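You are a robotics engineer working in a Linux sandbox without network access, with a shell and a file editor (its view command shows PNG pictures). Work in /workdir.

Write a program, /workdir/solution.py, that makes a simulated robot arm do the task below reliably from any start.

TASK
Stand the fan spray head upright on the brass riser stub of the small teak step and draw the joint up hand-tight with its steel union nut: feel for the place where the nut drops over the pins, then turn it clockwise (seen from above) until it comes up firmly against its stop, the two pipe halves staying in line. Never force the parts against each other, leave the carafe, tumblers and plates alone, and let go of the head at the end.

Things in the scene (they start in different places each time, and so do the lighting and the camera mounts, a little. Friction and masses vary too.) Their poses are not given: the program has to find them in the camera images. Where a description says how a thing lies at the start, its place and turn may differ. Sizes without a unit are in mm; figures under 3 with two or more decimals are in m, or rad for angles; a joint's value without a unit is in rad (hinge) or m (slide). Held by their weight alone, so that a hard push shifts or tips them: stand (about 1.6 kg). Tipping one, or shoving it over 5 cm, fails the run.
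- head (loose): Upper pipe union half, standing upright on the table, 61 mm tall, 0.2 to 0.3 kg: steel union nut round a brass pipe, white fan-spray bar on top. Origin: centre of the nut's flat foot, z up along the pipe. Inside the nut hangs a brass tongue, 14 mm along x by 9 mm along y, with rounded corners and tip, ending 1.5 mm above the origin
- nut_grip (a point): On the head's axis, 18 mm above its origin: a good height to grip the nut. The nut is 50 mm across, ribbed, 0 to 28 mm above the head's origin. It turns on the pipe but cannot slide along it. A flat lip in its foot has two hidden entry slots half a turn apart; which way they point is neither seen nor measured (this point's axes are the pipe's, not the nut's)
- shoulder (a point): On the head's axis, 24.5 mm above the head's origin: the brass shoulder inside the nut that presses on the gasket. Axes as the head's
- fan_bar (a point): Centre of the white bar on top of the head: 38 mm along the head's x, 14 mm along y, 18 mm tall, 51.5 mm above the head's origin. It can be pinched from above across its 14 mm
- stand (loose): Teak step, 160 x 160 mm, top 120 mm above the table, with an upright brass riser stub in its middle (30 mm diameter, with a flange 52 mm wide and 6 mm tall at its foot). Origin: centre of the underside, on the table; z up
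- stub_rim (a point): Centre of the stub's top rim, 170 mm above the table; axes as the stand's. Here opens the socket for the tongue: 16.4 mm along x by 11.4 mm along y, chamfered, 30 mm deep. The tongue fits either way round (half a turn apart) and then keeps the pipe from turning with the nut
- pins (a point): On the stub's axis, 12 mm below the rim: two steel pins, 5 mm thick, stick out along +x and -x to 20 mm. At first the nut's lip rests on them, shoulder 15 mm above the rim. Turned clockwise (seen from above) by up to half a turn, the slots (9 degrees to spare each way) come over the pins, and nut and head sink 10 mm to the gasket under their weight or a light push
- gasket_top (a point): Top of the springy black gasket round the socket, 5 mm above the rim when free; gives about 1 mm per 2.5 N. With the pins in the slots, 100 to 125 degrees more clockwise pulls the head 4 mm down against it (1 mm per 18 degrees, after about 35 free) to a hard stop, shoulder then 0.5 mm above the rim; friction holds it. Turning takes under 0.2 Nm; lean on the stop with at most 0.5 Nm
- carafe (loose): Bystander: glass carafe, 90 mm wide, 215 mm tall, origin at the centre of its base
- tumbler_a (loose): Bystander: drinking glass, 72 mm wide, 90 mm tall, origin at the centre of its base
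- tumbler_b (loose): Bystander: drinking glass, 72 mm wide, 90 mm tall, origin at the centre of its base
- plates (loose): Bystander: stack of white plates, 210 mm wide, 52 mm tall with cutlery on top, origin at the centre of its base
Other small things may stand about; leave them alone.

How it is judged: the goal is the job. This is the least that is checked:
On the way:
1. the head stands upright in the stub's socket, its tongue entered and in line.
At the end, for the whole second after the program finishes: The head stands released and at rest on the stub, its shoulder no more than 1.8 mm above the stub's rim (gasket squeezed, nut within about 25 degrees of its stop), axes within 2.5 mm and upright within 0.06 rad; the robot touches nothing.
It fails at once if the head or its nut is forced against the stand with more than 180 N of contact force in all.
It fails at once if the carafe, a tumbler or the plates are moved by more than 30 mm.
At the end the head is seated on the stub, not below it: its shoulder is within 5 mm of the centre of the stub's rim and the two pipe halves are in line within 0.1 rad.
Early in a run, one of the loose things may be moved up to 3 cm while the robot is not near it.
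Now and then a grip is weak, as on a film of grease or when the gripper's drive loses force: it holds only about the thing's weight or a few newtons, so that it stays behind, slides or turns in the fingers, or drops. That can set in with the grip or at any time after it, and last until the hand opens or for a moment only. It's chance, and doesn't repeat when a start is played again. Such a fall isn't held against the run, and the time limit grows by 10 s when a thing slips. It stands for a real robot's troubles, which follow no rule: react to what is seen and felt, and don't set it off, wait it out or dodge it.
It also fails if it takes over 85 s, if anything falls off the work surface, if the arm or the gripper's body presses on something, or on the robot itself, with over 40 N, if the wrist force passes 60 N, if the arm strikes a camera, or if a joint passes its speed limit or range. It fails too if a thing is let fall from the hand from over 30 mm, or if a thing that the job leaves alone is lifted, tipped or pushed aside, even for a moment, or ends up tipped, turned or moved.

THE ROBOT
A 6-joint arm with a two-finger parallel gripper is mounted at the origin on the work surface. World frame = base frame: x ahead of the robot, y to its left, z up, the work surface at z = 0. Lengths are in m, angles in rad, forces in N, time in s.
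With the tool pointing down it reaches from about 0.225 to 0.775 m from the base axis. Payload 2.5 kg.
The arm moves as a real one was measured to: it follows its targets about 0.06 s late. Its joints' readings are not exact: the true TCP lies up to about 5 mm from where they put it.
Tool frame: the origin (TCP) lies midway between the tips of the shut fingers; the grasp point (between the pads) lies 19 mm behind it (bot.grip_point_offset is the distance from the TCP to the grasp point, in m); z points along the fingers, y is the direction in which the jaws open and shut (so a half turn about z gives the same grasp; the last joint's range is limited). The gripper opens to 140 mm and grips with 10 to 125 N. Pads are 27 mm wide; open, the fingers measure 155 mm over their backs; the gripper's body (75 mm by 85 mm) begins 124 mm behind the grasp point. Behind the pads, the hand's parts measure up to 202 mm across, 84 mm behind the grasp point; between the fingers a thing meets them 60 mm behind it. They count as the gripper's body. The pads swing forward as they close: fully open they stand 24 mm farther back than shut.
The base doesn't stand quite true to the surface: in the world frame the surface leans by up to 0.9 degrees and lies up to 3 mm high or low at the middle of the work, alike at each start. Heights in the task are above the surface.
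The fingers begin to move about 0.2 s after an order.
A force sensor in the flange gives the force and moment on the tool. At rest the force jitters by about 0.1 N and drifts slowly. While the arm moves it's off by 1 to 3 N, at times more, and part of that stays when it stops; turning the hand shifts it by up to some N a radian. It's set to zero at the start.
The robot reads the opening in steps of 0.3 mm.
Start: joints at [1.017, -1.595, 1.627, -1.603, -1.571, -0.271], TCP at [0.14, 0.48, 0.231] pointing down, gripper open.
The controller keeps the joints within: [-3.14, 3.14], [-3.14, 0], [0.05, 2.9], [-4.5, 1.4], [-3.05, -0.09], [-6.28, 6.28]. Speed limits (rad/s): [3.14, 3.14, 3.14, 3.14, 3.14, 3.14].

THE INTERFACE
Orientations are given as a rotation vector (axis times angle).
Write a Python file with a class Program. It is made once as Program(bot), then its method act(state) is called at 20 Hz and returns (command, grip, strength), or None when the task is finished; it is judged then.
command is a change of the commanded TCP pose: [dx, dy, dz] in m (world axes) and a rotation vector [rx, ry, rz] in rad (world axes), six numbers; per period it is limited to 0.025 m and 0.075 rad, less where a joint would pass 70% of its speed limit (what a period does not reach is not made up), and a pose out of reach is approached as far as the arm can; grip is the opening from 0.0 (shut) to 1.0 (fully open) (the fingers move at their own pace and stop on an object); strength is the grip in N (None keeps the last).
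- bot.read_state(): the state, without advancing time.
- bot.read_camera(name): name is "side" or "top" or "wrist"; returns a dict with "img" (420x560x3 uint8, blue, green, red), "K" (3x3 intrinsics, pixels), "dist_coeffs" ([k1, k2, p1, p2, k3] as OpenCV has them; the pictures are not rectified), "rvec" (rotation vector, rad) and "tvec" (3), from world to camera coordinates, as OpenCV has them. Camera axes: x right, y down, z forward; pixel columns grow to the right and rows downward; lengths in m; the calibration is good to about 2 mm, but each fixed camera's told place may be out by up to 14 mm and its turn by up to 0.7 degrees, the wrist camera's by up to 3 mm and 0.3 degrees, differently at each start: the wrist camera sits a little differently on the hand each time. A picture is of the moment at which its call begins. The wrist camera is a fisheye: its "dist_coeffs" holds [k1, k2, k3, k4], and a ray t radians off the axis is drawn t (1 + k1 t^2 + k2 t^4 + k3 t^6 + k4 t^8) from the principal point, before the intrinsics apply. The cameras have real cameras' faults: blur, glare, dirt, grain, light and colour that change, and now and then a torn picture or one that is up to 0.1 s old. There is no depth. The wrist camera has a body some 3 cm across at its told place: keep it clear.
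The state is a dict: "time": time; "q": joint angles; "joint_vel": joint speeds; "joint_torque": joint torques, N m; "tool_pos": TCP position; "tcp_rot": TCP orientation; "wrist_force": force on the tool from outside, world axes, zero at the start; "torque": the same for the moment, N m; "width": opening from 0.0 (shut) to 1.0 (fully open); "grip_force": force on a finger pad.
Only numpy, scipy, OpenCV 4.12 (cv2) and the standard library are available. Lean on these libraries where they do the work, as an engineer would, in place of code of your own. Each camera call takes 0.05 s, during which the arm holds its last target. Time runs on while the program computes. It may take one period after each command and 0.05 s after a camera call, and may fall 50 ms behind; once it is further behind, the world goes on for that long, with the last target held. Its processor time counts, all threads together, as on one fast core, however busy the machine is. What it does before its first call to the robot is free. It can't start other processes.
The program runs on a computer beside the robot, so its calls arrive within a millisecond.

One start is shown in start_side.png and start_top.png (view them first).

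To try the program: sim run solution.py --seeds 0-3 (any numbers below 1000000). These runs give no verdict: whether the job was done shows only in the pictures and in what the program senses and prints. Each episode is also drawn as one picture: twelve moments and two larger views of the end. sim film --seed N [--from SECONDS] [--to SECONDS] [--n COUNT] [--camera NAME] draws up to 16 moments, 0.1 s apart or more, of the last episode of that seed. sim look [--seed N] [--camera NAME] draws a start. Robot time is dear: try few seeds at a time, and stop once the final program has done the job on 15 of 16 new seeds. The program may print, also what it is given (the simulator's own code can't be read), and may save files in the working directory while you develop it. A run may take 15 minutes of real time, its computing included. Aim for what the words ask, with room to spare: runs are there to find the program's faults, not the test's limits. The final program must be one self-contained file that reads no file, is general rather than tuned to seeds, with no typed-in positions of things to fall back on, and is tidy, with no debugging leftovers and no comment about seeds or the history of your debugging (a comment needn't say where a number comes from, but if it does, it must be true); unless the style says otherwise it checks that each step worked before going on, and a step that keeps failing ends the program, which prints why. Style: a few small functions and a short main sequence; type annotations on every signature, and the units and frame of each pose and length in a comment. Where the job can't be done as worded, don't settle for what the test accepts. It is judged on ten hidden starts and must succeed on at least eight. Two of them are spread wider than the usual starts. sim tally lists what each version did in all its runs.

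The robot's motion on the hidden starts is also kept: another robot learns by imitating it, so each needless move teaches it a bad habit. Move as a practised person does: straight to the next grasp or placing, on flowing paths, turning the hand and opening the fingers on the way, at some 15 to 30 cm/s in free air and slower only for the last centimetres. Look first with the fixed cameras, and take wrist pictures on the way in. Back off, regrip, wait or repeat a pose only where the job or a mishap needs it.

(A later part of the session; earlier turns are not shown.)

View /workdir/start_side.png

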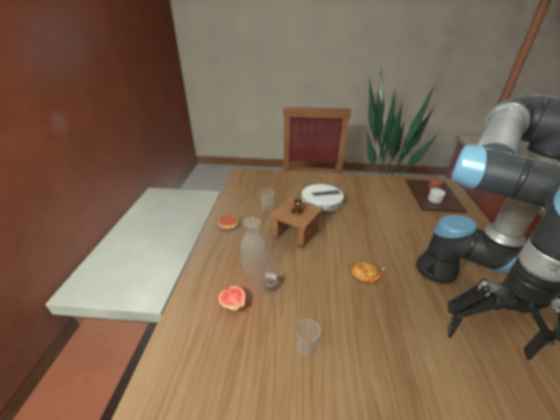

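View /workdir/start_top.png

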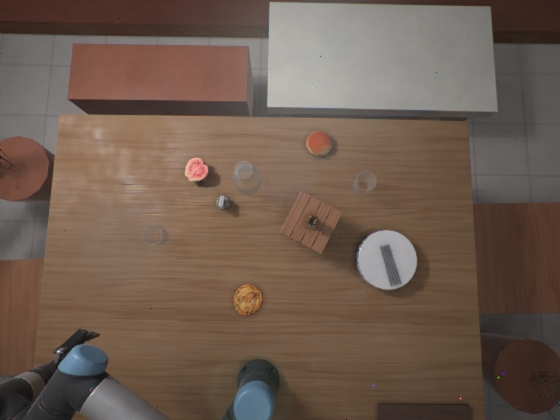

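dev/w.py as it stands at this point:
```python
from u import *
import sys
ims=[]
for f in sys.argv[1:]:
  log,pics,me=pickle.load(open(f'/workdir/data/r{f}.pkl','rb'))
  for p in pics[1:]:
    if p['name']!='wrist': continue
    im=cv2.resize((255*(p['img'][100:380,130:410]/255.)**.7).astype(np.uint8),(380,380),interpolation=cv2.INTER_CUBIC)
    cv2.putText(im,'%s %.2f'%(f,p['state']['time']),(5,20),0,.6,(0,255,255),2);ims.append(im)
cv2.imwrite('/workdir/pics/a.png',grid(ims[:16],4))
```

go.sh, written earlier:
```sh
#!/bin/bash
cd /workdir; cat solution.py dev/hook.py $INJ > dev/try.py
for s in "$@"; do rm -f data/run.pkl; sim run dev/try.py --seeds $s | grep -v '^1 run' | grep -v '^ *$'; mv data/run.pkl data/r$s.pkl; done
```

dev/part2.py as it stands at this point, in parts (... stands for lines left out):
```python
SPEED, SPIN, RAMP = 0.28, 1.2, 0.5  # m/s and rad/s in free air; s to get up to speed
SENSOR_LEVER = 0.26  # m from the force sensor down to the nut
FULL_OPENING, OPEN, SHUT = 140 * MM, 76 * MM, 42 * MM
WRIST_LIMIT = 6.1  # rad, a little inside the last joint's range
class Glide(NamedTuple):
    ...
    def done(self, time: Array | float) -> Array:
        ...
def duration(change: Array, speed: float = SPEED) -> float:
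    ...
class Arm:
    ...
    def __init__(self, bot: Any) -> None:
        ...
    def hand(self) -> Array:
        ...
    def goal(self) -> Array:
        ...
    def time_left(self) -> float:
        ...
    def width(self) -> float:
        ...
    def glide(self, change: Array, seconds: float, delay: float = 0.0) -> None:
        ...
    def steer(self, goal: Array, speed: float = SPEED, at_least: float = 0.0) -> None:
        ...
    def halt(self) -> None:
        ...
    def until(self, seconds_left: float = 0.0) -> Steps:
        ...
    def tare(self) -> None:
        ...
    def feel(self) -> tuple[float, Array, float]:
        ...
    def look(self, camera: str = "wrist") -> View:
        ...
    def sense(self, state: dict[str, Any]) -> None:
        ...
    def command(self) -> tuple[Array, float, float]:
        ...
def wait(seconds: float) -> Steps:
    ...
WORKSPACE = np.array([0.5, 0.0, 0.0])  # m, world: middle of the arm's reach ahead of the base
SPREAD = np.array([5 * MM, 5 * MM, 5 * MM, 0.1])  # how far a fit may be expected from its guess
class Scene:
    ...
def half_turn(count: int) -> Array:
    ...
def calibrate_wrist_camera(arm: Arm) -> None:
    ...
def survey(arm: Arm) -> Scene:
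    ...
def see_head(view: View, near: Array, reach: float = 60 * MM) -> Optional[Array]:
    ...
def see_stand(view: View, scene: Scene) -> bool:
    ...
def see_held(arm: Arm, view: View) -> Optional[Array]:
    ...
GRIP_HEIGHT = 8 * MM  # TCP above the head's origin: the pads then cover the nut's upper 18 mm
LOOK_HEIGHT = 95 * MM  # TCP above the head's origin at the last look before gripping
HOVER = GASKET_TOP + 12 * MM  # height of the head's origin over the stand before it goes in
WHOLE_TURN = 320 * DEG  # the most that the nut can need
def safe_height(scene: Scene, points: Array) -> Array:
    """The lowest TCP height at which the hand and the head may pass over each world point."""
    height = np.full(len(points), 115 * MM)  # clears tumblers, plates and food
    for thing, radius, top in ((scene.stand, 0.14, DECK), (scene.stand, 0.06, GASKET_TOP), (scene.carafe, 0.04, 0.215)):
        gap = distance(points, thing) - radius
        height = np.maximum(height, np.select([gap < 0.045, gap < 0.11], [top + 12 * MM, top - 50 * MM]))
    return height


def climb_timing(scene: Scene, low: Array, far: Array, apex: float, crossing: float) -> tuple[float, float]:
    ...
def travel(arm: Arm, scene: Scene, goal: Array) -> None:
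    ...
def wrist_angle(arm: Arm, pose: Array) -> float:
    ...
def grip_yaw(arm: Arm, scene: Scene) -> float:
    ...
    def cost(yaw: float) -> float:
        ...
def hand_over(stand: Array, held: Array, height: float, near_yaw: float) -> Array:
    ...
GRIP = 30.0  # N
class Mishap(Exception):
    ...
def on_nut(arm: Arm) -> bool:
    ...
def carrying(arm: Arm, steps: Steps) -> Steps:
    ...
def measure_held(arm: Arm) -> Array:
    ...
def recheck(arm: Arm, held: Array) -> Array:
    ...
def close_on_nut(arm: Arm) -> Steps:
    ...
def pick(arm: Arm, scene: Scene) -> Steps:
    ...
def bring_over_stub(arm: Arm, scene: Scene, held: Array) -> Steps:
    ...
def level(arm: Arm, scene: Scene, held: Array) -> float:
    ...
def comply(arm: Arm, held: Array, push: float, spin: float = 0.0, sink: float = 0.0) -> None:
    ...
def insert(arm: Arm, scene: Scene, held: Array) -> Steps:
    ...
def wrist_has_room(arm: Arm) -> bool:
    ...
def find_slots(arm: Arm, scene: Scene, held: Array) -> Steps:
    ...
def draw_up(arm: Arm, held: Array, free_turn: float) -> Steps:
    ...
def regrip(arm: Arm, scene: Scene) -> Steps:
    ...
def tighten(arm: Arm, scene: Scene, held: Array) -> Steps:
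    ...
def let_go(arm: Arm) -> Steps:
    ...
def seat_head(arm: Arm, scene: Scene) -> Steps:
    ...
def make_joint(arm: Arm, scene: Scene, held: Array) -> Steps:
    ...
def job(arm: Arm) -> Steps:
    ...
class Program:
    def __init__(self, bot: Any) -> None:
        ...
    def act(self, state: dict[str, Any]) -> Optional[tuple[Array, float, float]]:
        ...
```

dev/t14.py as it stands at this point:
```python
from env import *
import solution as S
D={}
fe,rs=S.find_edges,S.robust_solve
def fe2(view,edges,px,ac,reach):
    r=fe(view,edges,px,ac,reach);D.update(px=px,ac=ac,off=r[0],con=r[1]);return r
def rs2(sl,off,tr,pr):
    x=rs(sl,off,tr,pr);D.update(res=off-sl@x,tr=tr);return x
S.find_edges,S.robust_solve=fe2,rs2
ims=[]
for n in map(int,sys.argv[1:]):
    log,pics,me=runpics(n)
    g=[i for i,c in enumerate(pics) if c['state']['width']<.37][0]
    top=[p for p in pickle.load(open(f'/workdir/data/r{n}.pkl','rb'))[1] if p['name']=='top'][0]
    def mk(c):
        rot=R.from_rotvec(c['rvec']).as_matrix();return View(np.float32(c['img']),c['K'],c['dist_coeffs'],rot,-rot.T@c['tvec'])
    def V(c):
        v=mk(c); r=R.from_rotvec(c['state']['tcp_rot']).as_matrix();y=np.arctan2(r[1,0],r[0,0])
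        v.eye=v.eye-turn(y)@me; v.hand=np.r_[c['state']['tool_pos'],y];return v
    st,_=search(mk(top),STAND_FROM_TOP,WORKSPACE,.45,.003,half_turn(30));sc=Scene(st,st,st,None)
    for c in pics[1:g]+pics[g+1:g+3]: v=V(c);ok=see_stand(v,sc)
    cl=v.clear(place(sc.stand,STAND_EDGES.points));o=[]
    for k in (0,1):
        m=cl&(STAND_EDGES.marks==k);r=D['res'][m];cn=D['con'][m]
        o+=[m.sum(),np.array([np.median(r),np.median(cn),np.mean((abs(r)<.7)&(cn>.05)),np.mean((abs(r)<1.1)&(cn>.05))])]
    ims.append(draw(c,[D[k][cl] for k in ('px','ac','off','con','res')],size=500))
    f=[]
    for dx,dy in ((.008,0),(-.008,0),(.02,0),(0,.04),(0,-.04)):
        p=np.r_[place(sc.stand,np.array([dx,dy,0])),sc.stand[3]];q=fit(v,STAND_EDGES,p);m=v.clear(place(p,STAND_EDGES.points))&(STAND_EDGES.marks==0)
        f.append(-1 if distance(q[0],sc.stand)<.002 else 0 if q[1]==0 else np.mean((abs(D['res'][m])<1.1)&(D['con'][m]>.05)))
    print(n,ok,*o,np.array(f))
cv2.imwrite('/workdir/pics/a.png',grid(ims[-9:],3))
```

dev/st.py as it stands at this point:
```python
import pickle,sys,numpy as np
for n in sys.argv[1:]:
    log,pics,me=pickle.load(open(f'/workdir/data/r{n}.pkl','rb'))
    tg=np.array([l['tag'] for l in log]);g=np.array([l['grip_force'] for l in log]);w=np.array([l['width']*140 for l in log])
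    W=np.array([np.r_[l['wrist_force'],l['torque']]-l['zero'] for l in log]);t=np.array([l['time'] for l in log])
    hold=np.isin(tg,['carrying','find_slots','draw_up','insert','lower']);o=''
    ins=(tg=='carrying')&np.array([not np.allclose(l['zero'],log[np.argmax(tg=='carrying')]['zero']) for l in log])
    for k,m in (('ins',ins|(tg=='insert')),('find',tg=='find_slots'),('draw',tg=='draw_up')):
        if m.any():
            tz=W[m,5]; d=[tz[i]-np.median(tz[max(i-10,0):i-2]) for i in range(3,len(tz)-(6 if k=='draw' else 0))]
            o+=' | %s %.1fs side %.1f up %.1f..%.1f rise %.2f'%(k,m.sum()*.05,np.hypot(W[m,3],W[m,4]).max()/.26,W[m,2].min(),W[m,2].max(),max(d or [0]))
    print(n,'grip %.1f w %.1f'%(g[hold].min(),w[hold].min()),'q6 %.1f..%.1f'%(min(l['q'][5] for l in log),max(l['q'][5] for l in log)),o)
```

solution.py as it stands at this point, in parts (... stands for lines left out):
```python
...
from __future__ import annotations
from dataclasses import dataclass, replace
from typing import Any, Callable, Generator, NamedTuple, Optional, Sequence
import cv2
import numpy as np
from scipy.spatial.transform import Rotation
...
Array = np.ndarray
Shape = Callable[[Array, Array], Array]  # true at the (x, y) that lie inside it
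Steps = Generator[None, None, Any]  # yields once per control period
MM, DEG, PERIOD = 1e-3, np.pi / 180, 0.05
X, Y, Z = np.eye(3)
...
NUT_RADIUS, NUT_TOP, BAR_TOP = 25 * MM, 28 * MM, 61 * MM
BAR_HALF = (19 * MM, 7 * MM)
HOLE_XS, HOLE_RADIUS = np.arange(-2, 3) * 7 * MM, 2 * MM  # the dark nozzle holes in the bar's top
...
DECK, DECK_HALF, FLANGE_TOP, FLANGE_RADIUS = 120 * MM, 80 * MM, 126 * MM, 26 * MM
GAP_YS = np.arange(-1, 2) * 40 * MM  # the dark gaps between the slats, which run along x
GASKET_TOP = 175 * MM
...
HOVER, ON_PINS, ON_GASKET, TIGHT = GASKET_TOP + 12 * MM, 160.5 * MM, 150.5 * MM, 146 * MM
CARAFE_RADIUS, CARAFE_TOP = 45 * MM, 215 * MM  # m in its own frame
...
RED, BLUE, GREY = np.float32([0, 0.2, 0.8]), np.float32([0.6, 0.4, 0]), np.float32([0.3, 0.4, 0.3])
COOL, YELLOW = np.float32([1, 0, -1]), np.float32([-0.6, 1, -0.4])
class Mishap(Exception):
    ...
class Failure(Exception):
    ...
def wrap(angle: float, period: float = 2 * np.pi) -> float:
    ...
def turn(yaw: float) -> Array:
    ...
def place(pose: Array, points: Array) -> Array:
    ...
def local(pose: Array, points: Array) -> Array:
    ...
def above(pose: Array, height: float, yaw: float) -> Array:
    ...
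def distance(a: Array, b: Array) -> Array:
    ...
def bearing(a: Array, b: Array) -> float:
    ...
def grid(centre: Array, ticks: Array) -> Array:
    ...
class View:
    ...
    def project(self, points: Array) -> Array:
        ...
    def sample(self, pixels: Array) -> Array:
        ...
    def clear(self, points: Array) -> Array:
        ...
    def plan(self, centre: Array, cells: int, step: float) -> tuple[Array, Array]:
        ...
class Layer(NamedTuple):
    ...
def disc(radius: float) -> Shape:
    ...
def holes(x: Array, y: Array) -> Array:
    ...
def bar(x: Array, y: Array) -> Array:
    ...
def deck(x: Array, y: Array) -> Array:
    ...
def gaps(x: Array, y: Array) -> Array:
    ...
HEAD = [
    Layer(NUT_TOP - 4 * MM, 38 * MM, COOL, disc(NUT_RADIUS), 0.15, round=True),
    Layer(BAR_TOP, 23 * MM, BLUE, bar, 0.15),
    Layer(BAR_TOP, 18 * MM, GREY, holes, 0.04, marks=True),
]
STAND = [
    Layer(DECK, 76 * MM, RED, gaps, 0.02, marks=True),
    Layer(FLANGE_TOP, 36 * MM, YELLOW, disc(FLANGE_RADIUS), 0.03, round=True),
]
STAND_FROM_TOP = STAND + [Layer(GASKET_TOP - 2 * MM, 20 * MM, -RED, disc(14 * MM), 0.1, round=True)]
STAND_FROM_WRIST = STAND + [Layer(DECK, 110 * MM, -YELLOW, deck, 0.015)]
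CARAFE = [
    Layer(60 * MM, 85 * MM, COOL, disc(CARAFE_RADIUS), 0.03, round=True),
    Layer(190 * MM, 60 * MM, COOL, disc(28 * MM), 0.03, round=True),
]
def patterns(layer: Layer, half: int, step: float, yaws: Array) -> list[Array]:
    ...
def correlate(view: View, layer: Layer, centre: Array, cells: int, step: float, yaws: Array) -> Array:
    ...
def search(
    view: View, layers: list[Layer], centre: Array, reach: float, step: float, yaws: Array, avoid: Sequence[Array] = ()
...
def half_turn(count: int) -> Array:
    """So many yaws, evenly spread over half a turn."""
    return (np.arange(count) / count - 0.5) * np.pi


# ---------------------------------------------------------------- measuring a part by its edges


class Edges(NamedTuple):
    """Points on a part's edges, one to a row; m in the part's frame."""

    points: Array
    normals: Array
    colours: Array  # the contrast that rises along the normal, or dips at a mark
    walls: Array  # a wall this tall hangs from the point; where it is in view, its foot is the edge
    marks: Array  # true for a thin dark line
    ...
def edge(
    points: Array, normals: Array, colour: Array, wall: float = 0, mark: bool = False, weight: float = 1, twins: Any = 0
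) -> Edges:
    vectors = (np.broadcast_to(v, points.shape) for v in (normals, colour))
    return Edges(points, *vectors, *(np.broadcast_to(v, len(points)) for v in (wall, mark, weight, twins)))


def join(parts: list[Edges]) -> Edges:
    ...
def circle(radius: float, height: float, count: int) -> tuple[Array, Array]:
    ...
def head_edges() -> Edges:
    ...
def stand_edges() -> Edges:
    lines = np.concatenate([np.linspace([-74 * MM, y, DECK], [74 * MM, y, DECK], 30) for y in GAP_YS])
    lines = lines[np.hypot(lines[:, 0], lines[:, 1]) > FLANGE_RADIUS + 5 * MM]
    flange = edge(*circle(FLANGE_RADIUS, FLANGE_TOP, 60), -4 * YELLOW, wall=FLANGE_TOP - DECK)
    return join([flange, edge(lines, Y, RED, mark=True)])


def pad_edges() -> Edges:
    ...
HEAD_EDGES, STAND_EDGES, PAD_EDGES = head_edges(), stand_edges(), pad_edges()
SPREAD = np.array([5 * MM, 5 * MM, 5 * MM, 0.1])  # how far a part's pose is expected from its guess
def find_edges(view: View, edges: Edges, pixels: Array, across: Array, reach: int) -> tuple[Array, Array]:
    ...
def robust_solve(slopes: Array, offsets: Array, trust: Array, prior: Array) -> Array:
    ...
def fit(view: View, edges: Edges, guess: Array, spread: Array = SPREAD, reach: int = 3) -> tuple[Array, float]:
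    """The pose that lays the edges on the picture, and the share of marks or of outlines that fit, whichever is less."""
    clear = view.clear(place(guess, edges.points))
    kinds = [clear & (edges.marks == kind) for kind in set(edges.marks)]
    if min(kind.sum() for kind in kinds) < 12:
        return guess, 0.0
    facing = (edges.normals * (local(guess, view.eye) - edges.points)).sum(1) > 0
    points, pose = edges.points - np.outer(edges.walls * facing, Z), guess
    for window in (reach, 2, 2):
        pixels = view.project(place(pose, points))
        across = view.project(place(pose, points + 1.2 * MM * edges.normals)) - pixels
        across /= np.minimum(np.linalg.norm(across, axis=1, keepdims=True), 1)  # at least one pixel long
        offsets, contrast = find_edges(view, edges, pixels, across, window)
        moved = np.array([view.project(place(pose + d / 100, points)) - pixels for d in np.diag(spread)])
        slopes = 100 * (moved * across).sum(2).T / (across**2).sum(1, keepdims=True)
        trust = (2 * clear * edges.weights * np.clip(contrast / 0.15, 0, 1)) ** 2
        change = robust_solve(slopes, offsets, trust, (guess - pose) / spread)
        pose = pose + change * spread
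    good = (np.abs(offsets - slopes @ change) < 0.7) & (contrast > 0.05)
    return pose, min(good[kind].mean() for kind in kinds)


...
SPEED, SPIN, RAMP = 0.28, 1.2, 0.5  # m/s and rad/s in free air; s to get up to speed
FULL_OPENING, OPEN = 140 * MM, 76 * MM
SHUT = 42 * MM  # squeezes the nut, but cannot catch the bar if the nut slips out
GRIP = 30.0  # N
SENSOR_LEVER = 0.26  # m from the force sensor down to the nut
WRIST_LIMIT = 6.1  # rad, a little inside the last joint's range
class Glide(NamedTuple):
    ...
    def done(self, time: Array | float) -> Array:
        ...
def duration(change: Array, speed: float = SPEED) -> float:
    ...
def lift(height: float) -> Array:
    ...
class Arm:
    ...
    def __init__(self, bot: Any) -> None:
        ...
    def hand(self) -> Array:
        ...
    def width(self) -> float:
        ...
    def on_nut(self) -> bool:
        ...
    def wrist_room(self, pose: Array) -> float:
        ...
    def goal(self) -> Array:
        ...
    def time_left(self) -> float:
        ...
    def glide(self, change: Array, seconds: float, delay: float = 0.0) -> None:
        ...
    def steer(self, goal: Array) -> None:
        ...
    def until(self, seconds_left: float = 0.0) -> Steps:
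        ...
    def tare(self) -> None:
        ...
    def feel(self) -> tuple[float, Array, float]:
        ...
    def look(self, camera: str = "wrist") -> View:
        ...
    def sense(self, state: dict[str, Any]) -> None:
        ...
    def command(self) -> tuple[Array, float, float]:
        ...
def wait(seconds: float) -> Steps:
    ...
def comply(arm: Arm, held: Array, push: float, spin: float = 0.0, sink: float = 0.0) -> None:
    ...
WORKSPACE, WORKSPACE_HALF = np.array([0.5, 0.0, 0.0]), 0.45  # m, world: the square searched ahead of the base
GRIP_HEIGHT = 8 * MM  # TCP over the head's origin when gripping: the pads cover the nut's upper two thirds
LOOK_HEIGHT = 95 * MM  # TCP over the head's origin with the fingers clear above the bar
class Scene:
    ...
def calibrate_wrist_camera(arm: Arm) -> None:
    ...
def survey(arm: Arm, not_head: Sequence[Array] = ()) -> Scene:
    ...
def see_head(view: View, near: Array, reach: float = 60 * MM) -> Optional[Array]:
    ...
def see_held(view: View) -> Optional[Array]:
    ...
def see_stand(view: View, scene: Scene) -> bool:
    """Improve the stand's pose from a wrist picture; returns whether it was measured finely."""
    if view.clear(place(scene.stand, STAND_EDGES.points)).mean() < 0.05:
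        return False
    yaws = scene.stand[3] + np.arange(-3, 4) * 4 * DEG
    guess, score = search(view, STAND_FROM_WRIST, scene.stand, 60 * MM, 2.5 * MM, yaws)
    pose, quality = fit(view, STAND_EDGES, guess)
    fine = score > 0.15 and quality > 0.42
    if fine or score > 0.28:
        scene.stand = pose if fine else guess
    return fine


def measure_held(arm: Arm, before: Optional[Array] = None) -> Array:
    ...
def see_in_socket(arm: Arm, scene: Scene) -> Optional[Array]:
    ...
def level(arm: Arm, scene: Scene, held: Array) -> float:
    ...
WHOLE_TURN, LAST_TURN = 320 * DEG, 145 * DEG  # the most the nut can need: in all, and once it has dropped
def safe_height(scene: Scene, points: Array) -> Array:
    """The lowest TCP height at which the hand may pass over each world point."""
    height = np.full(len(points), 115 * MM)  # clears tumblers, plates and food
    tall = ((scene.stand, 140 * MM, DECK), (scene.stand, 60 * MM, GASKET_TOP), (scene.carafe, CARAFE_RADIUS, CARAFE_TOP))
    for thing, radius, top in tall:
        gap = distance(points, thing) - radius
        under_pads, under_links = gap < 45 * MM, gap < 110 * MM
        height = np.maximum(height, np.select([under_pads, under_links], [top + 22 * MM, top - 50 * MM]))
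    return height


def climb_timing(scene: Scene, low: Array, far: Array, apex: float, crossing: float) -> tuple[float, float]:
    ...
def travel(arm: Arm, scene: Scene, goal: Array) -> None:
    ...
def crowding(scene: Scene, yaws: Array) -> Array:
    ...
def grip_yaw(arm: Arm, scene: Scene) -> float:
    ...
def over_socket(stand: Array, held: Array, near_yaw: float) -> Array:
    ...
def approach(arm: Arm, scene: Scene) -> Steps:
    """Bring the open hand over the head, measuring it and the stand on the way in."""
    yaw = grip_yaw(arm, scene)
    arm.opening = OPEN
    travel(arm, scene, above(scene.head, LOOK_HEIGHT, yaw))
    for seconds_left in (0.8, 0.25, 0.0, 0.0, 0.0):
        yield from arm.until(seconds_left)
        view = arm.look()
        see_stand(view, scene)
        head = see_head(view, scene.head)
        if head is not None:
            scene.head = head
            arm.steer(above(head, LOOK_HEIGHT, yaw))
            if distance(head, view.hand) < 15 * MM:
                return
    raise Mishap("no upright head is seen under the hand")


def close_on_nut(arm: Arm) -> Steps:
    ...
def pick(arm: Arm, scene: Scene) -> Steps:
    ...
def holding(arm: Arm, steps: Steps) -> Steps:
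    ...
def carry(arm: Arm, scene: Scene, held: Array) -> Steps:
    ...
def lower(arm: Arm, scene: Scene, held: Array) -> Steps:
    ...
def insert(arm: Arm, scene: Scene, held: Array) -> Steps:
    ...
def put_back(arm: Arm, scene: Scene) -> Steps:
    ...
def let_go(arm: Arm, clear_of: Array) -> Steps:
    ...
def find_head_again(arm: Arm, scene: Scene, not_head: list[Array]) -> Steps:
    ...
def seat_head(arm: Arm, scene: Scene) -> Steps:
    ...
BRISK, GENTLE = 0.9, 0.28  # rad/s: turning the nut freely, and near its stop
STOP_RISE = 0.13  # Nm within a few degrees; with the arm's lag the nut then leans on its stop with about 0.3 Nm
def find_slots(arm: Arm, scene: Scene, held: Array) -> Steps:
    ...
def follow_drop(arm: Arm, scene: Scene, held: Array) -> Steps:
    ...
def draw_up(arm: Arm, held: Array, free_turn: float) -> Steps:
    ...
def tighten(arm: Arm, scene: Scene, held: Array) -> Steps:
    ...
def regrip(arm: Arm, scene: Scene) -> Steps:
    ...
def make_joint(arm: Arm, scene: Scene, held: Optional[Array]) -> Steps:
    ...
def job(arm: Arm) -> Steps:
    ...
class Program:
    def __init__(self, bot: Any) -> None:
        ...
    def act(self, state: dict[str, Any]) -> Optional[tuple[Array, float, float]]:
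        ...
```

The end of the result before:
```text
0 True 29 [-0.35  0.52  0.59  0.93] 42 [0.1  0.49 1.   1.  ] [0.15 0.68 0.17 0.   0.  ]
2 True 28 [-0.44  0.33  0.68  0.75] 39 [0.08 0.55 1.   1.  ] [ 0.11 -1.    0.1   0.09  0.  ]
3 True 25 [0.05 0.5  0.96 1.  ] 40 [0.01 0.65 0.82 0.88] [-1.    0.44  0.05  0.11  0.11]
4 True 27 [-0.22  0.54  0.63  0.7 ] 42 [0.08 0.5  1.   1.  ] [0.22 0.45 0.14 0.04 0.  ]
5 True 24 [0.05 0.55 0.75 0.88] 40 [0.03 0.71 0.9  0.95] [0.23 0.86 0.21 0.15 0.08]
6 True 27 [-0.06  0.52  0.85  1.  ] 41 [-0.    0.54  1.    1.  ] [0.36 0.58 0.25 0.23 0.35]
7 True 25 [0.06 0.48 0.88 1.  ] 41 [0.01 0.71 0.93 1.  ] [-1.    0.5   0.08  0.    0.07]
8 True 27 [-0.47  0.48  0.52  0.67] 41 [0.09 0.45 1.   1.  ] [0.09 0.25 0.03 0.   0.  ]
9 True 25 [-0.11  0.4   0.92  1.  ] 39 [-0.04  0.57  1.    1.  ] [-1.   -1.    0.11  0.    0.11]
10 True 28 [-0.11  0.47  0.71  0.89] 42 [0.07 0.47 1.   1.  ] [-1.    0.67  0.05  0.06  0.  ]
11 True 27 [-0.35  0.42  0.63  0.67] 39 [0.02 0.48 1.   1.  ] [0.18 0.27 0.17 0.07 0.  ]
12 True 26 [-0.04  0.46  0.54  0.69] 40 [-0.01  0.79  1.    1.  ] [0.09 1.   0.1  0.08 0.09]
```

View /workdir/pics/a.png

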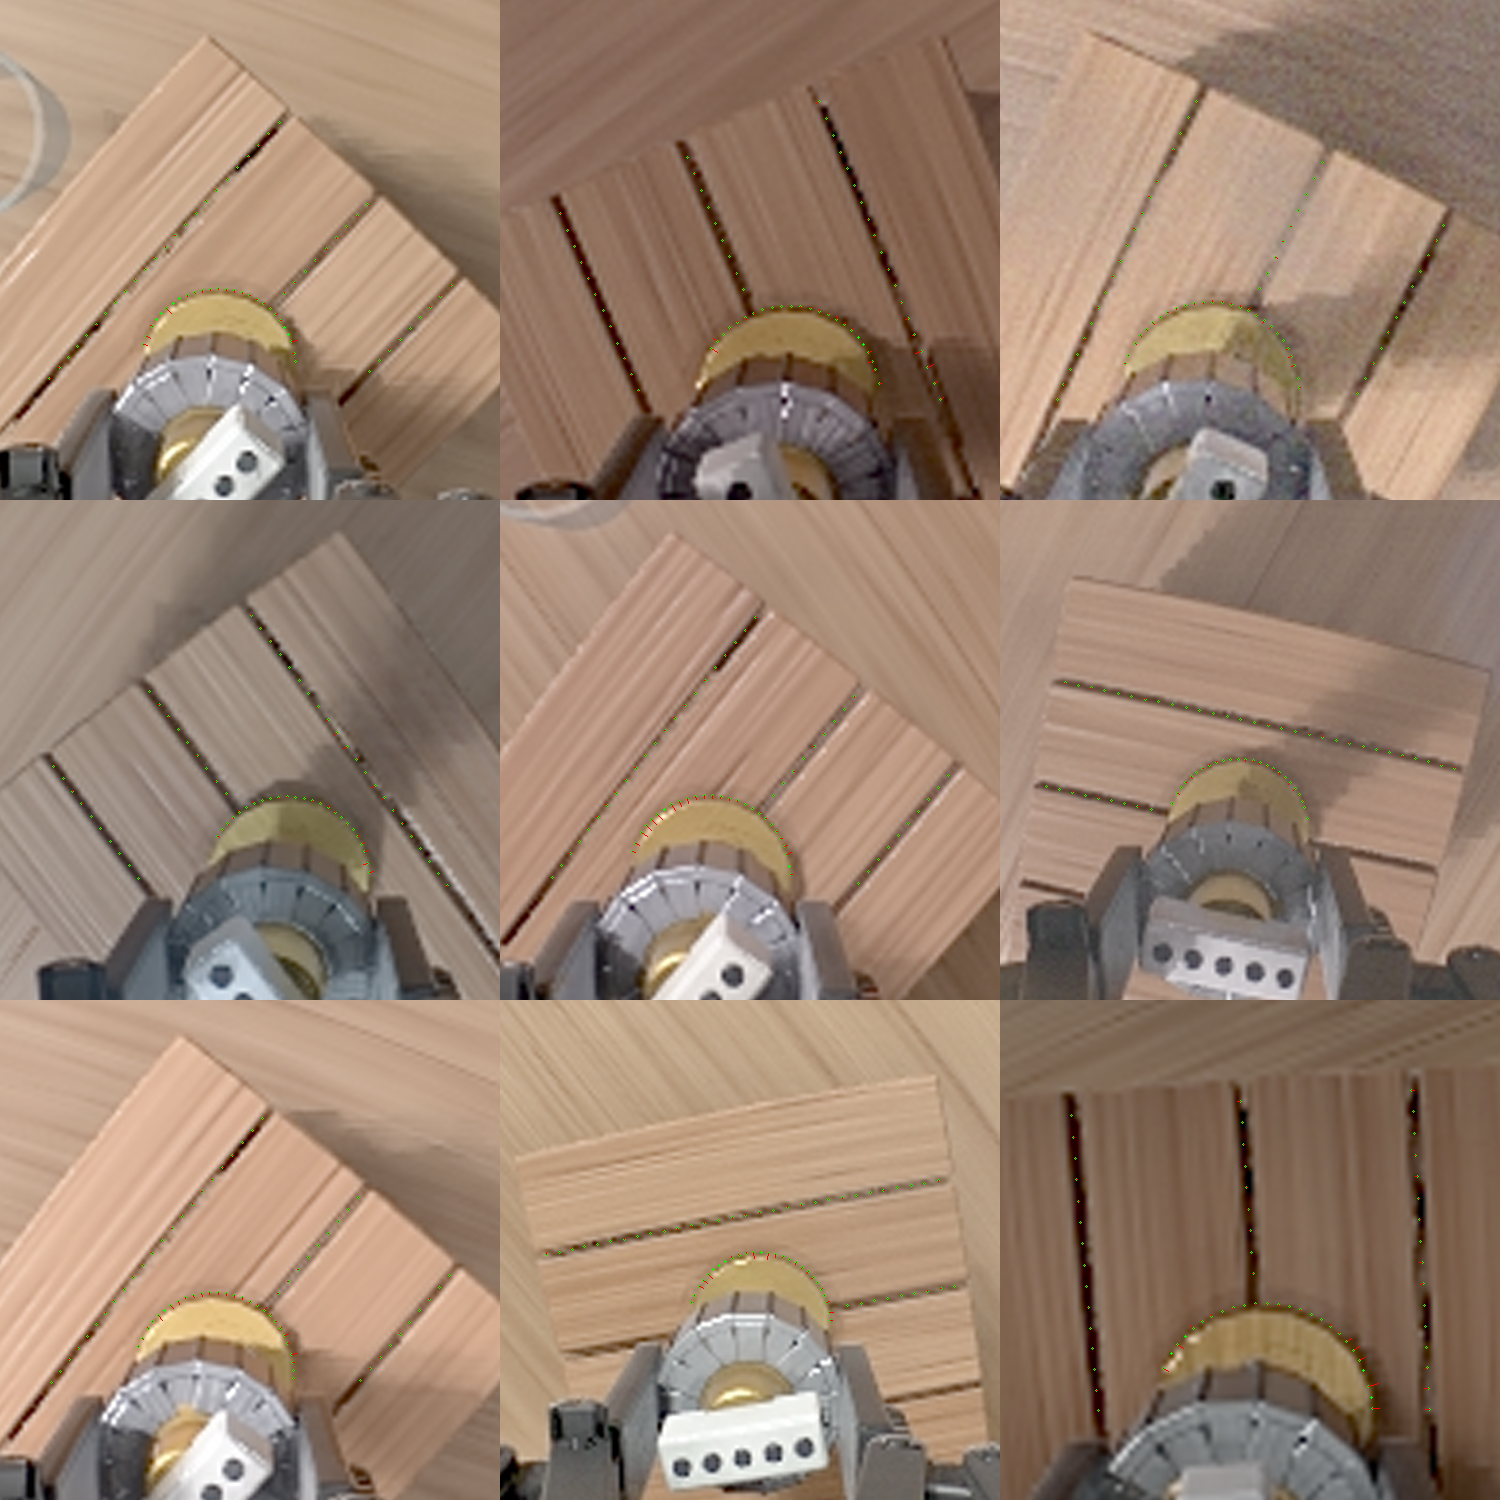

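```bash
cd /workdir; python3 - <<'E'
s=open('solution.py').read()
s=s.replace('flange = edge(*circle(FLANGE_RADIUS, FLANGE_TOP, 60), -4 * YELLOW, wall=FLANGE_TOP - DECK)','flange = edge(*circle(FLANGE_RADIUS, (DECK + FLANGE_TOP) / 2, 60), -4 * YELLOW)')
s=s.replace("    walls: Array  # a wall this tall hangs from the point; where it is in view, its foot is the edge\n","")
s=s.replace('''def edge(
    points: Array, normals: Array, colour: Array, wall: float = 0, mark: bool = False, weight: float = 1, twins: Any = 0
) -> Edges:''','''def edge(points: Array, normals: Array, colour: Array, mark: bool = False, weight: float = 1, twins: Any = 0) -> Edges:''').replace('(wall, mark, weight, twins)','(mark, weight, twins)')
s=s.replace('''    facing = (edges.normals * (local(guess, view.eye) - edges.points)).sum(1) > 0
    points, pose = edges.points - np.outer(edges.walls * facing, Z), guess
''','''    points, pose = edges.points, guess
''')
s=s.replace('< 0.7) & (contrast','< 0.9) & (contrast').replace('fit(view, STAND_EDGES, guess)','fit(view, STAND_EDGES, guess, reach=6)').replace('for window in (reach, 2, 2)','for window in (reach, (reach + 2) // 2, 2)')
s=s.replace('"""The pose that lays the edges on the picture, and the share of marks or of outlines that fit, whichever is less."""','"""The pose that lays the edges on the picture, and the share of marks or outlines that fit, whichever is less."""')
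s=s.replace('''    tall = ((scene.stand, 140 * MM, DECK), (scene.stand, 60 * MM, GASKET_TOP), (scene.carafe, CARAFE_RADIUS, CARAFE_TOP))
    for thing, radius, top in tall:
''','''    for thing, radius, top in (
        (scene.stand, 140 * MM, DECK),  # the stand's radii allow for its being some cm from where it was seen
        (scene.stand, 60 * MM, GASKET_TOP),
        (scene.carafe, CARAFE_RADIUS, CARAFE_TOP),
    ):
''')
s=s.replace('''            scene.head = head
            arm.steer(above(head, LOOK_HEIGHT, yaw))
            if distance(head, view.hand) < 15 * MM:
                return''','''            correction, scene.head = distance(head, scene.head), head
            arm.steer(above(head, LOOK_HEIGHT, yaw))
            if seconds_left < 0.5 and correction < 8 * MM:
                return''')
open('solution.py','w').write(s)
E
sed -i 's/q=fit(v,STAND_EDGES,p);/q=fit(v,STAND_EDGES,p,reach=6);/; s/abs(r)<.7/abs(r)<.9/' dev/t14.py; python3 dev/t14.py 0 2 3 4 5 6 7 8 9 10 11 12
```

```text
0 True 29 [-0.28  0.51  0.79  0.9 ] 42 [0.1  0.49 1.   1.  ] [-1.   -1.    0.1   0.02  0.  ]
2 True 28 [-0.24  0.34  0.71  0.82] 39 [0.06 0.55 1.   1.  ] [-1.  -1.   0.1  0.1  0. ]
3 True 27 [0.03 0.49 1.   1.  ] 40 [0.01 0.65 0.82 0.88] [-1.   -1.    0.05  0.11  0.16]
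4 True 29 [-0.12  0.53  0.69  0.72] 42 [0.03 0.49 1.   1.  ] [-1.   -1.    0.15  0.02  0.  ]
5 True 25 [0.03 0.55 0.8  0.84] 40 [0.03 0.71 0.95 0.95] [-1.   -1.    0.29  0.07  0.24]
6 True 28 [-0.12  0.51  0.96  1.  ] 41 [-0.01  0.55  1.    1.  ] [-1.   -1.    0.3   0.22  0.24]
7 True 26 [0.11 0.49 0.96 1.  ] 41 [0.05 0.71 0.93 1.  ] [-1.   -1.    0.11  0.    0.02]
8 True 27 [-0.3   0.48  0.59  0.7 ] 41 [0.08 0.46 1.   1.  ] [-1.   -1.    0.03  0.    0.  ]
9 True 25 [0.03 0.4  1.   1.  ] 39 [0.02 0.57 1.   1.  ] [-1.   -1.    0.14  0.    0.15]
10 True 28 [-0.05  0.46  0.82  0.86] 42 [0.06 0.47 1.   1.  ] [-1.   -1.    0.05  0.02  0.  ]
11 True 27 [-0.22  0.42  0.59  0.74] 39 [0.02 0.47 1.   1.  ] [-1.   -1.    0.31  0.09  0.  ]
12 True 27 [-0.02  0.48  0.56  0.67] 40 [-0.01  0.79  1.    1.  ] [-1.   -1.    0.15  0.16  0.06]
```

```bash
cd /workdir; cat > dev/iA.py <<'E'
_os = over_socket
def over_socket(stand, held, y): return _os(stand + [0.003, -0.0035, 0, 0], held, y)
E
cat > dev/iW.py <<'E'
_P2 = Program
class Program(_P2):
    n = 0; state_ = 0
    def act(s, st):
        r = super().act(st)
        if r is None: return r
        if s.state_ == 0 and s.log[-1]['tag'] == TAG: s.n += 1; s.state_ = int(s.n >= N)
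        if s.state_ == 1:
            s.k = getattr(s, 'k', 0) + 1
            if r[1] > .45 or s.k > DUR: s.state_ = 2
            else: r = (r[0], W / 140, r[2])
        return r
E
(echo "TAG,N,DUR,W='carry',1,8,51"; cat dev/iW.py) > dev/iB.py
(echo "TAG,N,DUR,W='find_slots',6,999,50"; cat dev/iW.py) > dev/iC.py
(echo "TAG,N,DUR,W='draw_up',25,999,50"; cat dev/iW.py) > dev/iD.py
cat > dev/iE.py <<'E'
_fs = find_slots
def find_slots(arm, sc, held):
    for _ in range(42):
        comply(arm, held, push=2, spin=-0.9); yield
    yield from _fs(arm, sc, held)
E
INJ=dev/iA.py dev/go.sh 13; INJ=dev/iB.py dev/go.sh 14; INJ=dev/iC.py dev/go.sh 15; INJ=dev/iD.py dev/go.sh 16; INJ=dev/iE.py dev/go.sh 17; python3 dev/st.py 13 14 15 16 17
```

```text
seed 13: ran (18.78 s, 0.13 s of it while the program computed)
  peaks (forces smoothed over 0.04 s; joint_speed as a share of its limit): {'wrist_N': 5.91, 'joint_speed': 0.29}
  printed:
       S 0.30 0.50 [ 498.5 -246.5   -2.4 -189.7]   H 0.65 0.98 [  97.2  -54.2 -220.6]
       S 0.30 0.35 [ 493.5 -251.5   -2.4 -259.5]   H 0.59 0.95 [  -1.2   -6.1 -110.8]   H 0.43 0.92 [ -1.4  -0.3 -10.1]
       S 0.53 0.70 [ 511.7 -258.2    3.1 -245.1]   H 0.43 0.86 [ -1.3  -0.3 -10. ]
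       S 0.38 0.96 [ 511.4 -258.7    0.8 -233.9]   H 0.39 0.86 [-1.3 -0.3 -9.9]   H 0.42 0.89 [-0.9 -0.2 -9.7]   H 0.48 0.84 [ -1.4  -0.2 -10.6]
       stop after 126 deg, sank 3.7, twist 0.49
       H 0.41 0.88 [-1.2 -0.1 -9.6]
       level 160.5 -> 146.8, turned 200
       H 0.54 0.95 [ -1.2   0.4 -96.4]Done: the nut is drawn up to its stop and the head is released.
seed 13 drawn, picture: /workdir/pics/film_34_13.png
seed 14: ran (19.11 s, 0.11 s of it while the program computed)
  peaks (forces smoothed over 0.04 s; joint_speed as a share of its limit): {'wrist_N': 6.69, 'joint_speed': 0.29}
  printed:
       S 0.33 0.72 [ 640.2 -202.7    1.5  348.4]   H 0.64 0.72 [ 103.8  -97.9 -224.3]
       S 0.23 0.37 [ 640.2 -202.7    1.5  348.4]   H 0.66 0.89 [   3.9   -4.1 -109.4]   H 0.45 0.88 [-0.6 -0.5 -8.7]Mishap: the head slipped out of the fingers.
       H 0.59 0.98 [  -8.8   35.7 -134.3]
       S 0.31 0.63 [ 625.1 -196.     2.1  349.1]   H 0.61 0.98 [  -8.9   35.7 -134.4]
       S 0.22 0.22 [ 625.1 -196.     2.1  349.1]   H 0.65 0.95 [  -3.3    8.7 -120.5]   H 0.40 0.88 [-1.  -0.6 -9.4]
       S 0.42 0.65 [ 624.  -194.7    4.5  354.8]   H 0.45 0.84 [-1.  -0.5 -9.6]
       S 0.36 0.82 [ 623.6 -194.9    1.6  359.3]   H 0.46 0.83 [ -1.2  -0.5 -10. ]   H 0.47 0.81 [-0.9 -0.5 -9.7]   H 0.52 0.89 [-1.  -0.5 -9.8]
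       stop after 127 deg, sank 3.3, twist 0.30
       H 0.46 0.86 [-1.  -0.4 -9.7]
       level 160.5 -> 146.8, turned 183
       H 0.58 0.95 [ -0.8   0.6 -95.3]Done: the nut is drawn up to its stop and the head is released.
seed 14 drawn, picture: /workdir/pics/film_35_14.png
seed 15: ran (16.83 s, 0.08 s of it while the program computed)
  peaks (forces smoothed over 0.04 s; joint_speed as a share of its limit): {'wrist_N': 5.59, 'joint_speed': 0.29}
  printed:
       S 0.61 0.70 [ 484.6  104.7    2.  -467.1]   H 0.59 0.97 [ -26.4 -155.2 -225.9]
       S 0.42 0.48 [ 483.3  109.4    1.9 -477.2]   H 0.61 0.95 [  -4.6  -11.4 -112.7]   H 0.48 0.86 [ 0.7 -0.5 -9.6]
       S 0.56 0.77 [ 484.7  105.7    5.1 -456. ]   H 0.48 0.86 [  0.6  -0.5 -10.2]
       S 0.46 0.91 [ 485.3  105.9    5.6 -457.4]   H 0.51 0.88 [  0.6  -0.5 -10. ]   H 0.51 0.84 [  0.5  -0.5 -10.1]   H 0.43 0.88 [  0.4  -0.4 -10.4]
       stop after 125 deg, sank 3.3, twist 0.38
       H 0.42 0.89 [  0.2  -0.1 -10.7]
       level 160.5 -> 146.5, turned 204
       H 0.51 0.97 [ -0.    0.6 -96.7]Done: the nut is drawn up to its stop and the head is released.
seed 15 drawn, picture: /workdir/pics/film_36_15.png
seed 16: ran (15.65 s, 0.1 s of it while the program computed)
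  peaks (forces smoothed over 0.04 s; joint_speed as a share of its limit): {'wrist_N': 6.2, 'joint_speed': 0.29}
  printed:
       S 0.45 0.82 [ 451.6  -91.8    3.3 -158.4]   H 0.55 0.92 [ 114.3  -37.7 -224.1]
       S 0.36 0.73 [ 451.9  -89.8    3.5 -151.8]   H 0.65 1.00 [   1.2    2.8 -110.9]   H 0.37 0.84 [-0.6 -0.4 -8.4]
       S 0.49 0.73 [ 450.7  -90.     4.2 -156.6]   H 0.51 0.83 [-0.7 -0.3 -8.6]
       S 0.33 0.85 [ 450.6  -90.     2.2 -155.8]   H 0.47 0.84 [-0.7 -0.3 -8.6]   H 0.46 0.84 [-0.7 -0.3 -8.6]   H 0.47 0.84 [-0.6 -0.2 -8.5]
       stop after 127 deg, sank 4.9, twist 0.28
       H 0.50 0.86 [-0.5 -0.2 -8. ]
       level 160.5 -> 146.6, turned 196
       H 0.59 0.95 [ -1.4   0.  -94.5]Done: the nut is drawn up to its stop and the head is released.
seed 16 drawn, picture: /workdir/pics/film_37_16.png
seed 17: ran (20.48 s, 0.08 s of it while the program computed)
  peaks (forces smoothed over 0.04 s; joint_speed as a share of its limit): {'wrist_N': 5.73, 'joint_speed': 0.29}
  printed:
       S 0.49 0.32 [ 596.   156.5    0.  -174.5]   H 0.67 0.88 [  12.8 -156.3 -225.8]
       S 0.39 0.27 [ 608.5  176.5    0.  -174.5]   H 0.68 0.97 [   4.    -9.3 -112.2]   H 0.40 0.86 [ 0.3 -0.1 -9.1]
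       S 0.44 0.40 [ 611.   174.     0.  -104.7]   H 0.36 0.83 [ 0.2 -0.1 -9.4]
       S 0.34 0.62 [ 611.9  173.1    8.4 -140.5]   H 0.33 0.84 [ 0.2 -0.1 -9.5]   H 0.37 0.84 [ 0.2 -0.1 -9.6]   H 0.45 0.86 [  0.   -0.1 -10. ]
       stop after 125 deg, sank 3.4, twist 0.25
       H 0.35 0.81 [ 0.3 -0.1 -9.5]
       level 160.5 -> 146.7, turned 154
       H 0.51 0.95 [  1.2   0.1 -96. ]Done: the nut is drawn up to its stop and the head is released.
seed 17 drawn, picture: /workdir/pics/film_38_17.png
13 grip 30.0 w 48.5 q6 -0.4..3.2  | ins 3.6s side 5.3 up -2.2..5.9 rise 0.08 | find 1.8s side 3.7 up 0.0..7.7 rise 0.05 | draw 3.7s side 1.8 up -2.1..4.6 rise 0.09
14 grip 30.2 w 48.5 q6 -0.3..3.1  | ins 1.2s side 1.4 up -2.2..4.3 rise 0.01 | find 1.4s side 1.5 up 1.1..7.5 rise 0.03 | draw 3.8s side 2.0 up -0.9..4.8 rise 0.05
15 grip 7.4 w 48.5 q6 -1.0..3.2  | ins 1.2s side 1.2 up -1.6..5.9 rise 0.07 | find 1.9s side 2.2 up 0.9..7.1 rise 0.03 | draw 3.7s side 2.0 up -1.6..4.7 rise 0.08
16 grip 2.9 w 48.5 q6 -0.3..4.4  | ins 1.3s side 1.4 up -2.7..5.7 rise 0.03 | find 1.7s side 1.2 up 1.0..8.9 rise 0.08 | draw 3.8s side 2.8 up -2.8..3.7 rise 0.06
17 grip 30.0 w 48.2 q6 -2.0..2.5  | ins 1.7s side 0.9 up -2.6..3.8 rise 0.03 | find 5.1s side 3.5 up 0.6..8.0 rise 0.06 | draw 3.7s side 1.2 up -1.5..4.8 rise 0.07
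```

```bash
cd /workdir; cat > dev/tq.py <<'E'
import pickle,sys,numpy as np
for n in sys.argv[1:]:
    log=pickle.load(open(f'/workdir/data/r{n}.pkl','rb'))[0]
    tg=[l['tag'] for l in log];tz=np.array([l['torque'][2] for l in log]);i=max(k for k,t in enumerate(tg) if t=='draw_up')
    base=np.median(tz[i+6:i+12]); print(n,(tz[i-9:i+6]-base).round(2))
E
python3 dev/tq.py 11 12 13 14 15 16 17; python3 dev/w.py 17
sed -i 's/,50$/,53/' dev/iC.py dev/iD.py
(echo "TAG,N,DUR,W='carry',20,6,53"; cat dev/iW.py) > dev/iF.py
(echo "TAG,N,DUR,W='lower',3,6,53"; cat dev/iW.py) > dev/iG.py
INJ=dev/iC.py dev/go.sh 18; INJ=dev/iD.py dev/go.sh 19; INJ=dev/iF.py dev/go.sh 20; INJ=dev/iG.py dev/go.sh 21
```

View /workdir/pics/a.png

```text
11 [ 0.08  0.08  0.08  0.08  0.09  0.14  0.23  0.3   0.3   0.31  0.32  0.31
  0.32  0.31 -0.  ]
12 [0.06 0.07 0.06 0.07 0.08 0.14 0.22 0.31 0.34 0.35 0.34 0.33 0.34 0.34
 0.  ]
13 [ 0.09  0.07  0.06  0.06  0.08  0.17  0.24  0.32  0.34  0.33  0.34  0.34
  0.34  0.34 -0.01]
14 [ 0.08  0.07  0.07  0.07  0.1   0.13  0.23  0.31  0.31  0.33  0.32  0.32
  0.32  0.32 -0.  ]
15 [ 0.06  0.04  0.04  0.05  0.06  0.1   0.19  0.25  0.28  0.27  0.28  0.28
  0.28  0.27 -0.01]
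16 [ 0.09  0.08  0.09  0.11  0.15  0.2   0.24  0.26  0.28  0.27  0.29  0.28
  0.27  0.29 -0.  ]
17 [0.07 0.08 0.1  0.08 0.1  0.14 0.23 0.33 0.27 0.29 0.29 0.3  0.3  0.28
 0.02]
seed 18: ran (17.77 s, 0.17 s of it while the program computed)
  peaks (forces smoothed over 0.04 s; joint_speed as a share of its limit): {'wrist_N': 6.24, 'joint_speed': 0.29}
  printed:
       S 0.22 0.07 [ 659.  -189.     0.  -418.9]   H 0.60 0.86 [  50.5 -129.7 -224.3]
       S 0.27 0.04 [ 659.  -189.     0.  -418.9]   H 0.66 0.92 [   1.4   -4.3 -109.3]   H 0.56 0.86 [-0.5 -0.3 -9.1]
       S 0.53 0.67 [ 672.6 -204.     2.9 -430.5]   H 0.42 0.88 [ 0.2 -0.4 -7.6]
       S 0.41 0.79 [ 672.4 -203.5    2.1 -420.1]   H 0.41 0.88 [-0.2 -0.2 -8.8]   H 0.41 0.91 [-0.1 -0.3 -8.7]   H 0.45 0.89 [ 0.1 -0.2 -0.8]Mishap: the nut did not go down to the gasket.
       H 0.53 0.95 [ 0.1 -0.2  0.3]   H 0.47 0.88 [-0.  -0.1 -8.6]   H 0.46 0.89 [ 0.2 -0.1 -8.1]
       stop after 126 deg, sank 3.2, twist 0.45
       H 0.43 0.86 [ 0.1 -0.  -8. ]
       level 159.7 -> 146.0, turned 139
       H 0.57 0.97 [  0.6   0.4 -93.7]Done: the nut is drawn up to its stop and the head is released.
seed 18 drawn, picture: /workdir/pics/film_39_18.png
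seed 19: ran (22.19 s, 0.09 s of it while the program computed)
  peaks (forces smoothed over 0.04 s; joint_speed as a share of its limit): {'wrist_N': 7.92, 'joint_speed': 0.38}
  printed:
       S 0.38 0.72 [ 485.1 -107.9    2.6 -457.1]   H 0.66 0.70 [  54.  -127.4 -225.7]
       S 0.52 0.72 [ 484.1 -104.6    4.  -447.9]   H 0.61 0.95 [   0.7   -5.5 -110.2]   H 0.42 0.88 [-1.2 -0.3 -9.5]
       S 0.39 0.70 [ 483.8 -106.1    8.2 -479.4]   H 0.46 0.89 [-1.4 -0.3 -9.9]
       S 0.33 0.94 [ 484.8 -105.4    2.  -444.7]   H 0.48 0.88 [-1.1 -0.2 -9.5]   H 0.46 0.89 [-1.  -0.2 -9.6]   H 0.51 0.86 [-0.9 -0.2 -9.1]Mishap: the hand turned without coming to the nut's stop.
       H 0.60 0.94 [-1.4 -0.3 -7.1]   H 0.55 0.84 [ 0.2 -0.1 -8. ]
       stop after 58 deg, sank 2.4, twist 0.42
       H 0.49 0.83 [ 0.1 -0.1 -8.2]
       level 149.9 -> 147.6, turned 58
       H 0.56 0.97 [ -0.5  -0.1 -95.6]Done: the nut is drawn up to its stop and the head is released.
seed 19 drawn, picture: /workdir/pics/film_40_19.png
seed 20: stopped at 9.01 s: the force at the wrist passed 60 N (9.01 s, 0.19 s of it while the program computed)
  peaks (forces smoothed over 0.04 s; joint_speed as a share of its limit): {'wrist_N': 61.71, 'joint_speed': 0.44}
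  printed:
       S 0.36 0.40 [ 565.5 -156.5    0.     0. ]   H 0.61 0.72 [  29.8 -124.9 -225. ]
       S 0.38 0.67 [ 564.  -152.1    1.5   29.8]   H 0.62 0.92 [   2.4   -2.  -110.7]   H 0.40 0.89 [ 0.6 -0.3 -8. ]
       S 0.42 0.56 [ 562.6 -151.2    1.6   46.9]   H 0.40 0.86 [ 0.4 -0.3 -8.5]Mishap: the head slipped out of the fingers.
       H 0.22 0.59 None   H 0.22 0.61 [-14.8 -17.4 -49.9]   H 0.22 0.61 [-14.4 -17.3 -49.2]   H 0.33 0.39 None   H 0.27 0.61 [  23.   -45.9 -249.8]
       S 0.44 0.64 [ 562.2 -150.8    2.6   23.7]   H 0.28 0.59 [ -54.    44.4 -164.1]
seed 20 drawn, picture: /workdir/pics/film_41_20.png
seed 21: ran (16.0 s, 0.1 s of it while the program computed)
  peaks (forces smoothed over 0.04 s; joint_speed as a share of its limit): {'wrist_N': 6.32, 'joint_speed': 0.29}
  printed:
       S 0.52 0.68 [ 523.    86.9    3.1 -417. ]   H 0.57 0.86 [ -67.1 -129.1 -226.8]
       S 0.56 0.43 [ 522.5   88.1    1.4 -418.5]   H 0.58 0.95 [  -5.6   -4.5 -110.4]   H 0.44 0.81 [ 0.3  0.1 -9.7]
       S 0.52 0.67 [ 544.2   86.8    5.2 -415.6]   H 0.44 0.83 [ 0.6  0.2 -9.1]
       S 0.36 0.89 [ 545.1   86.2    5.7 -415.8]   H 0.44 0.84 [ 0.4  0.1 -9.7]   H 0.45 0.86 [ 0.4  0.1 -9.7]   H 0.39 0.84 [ 0.3  0.1 -9.7]
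       stop after 126 deg, sank 3.8, twist 0.31
       H 0.46 0.81 [  0.3   0.2 -10.4]
       level 160.5 -> 146.7, turned 188
       H 0.52 0.98 [  1.4   0.2 -96.9]Done: the nut is drawn up to its stop and the head is released.
seed 21 drawn, picture: /workdir/pics/film_42_21.png
mv: cannot stat 'data/run.pkl': No such file or directory
```

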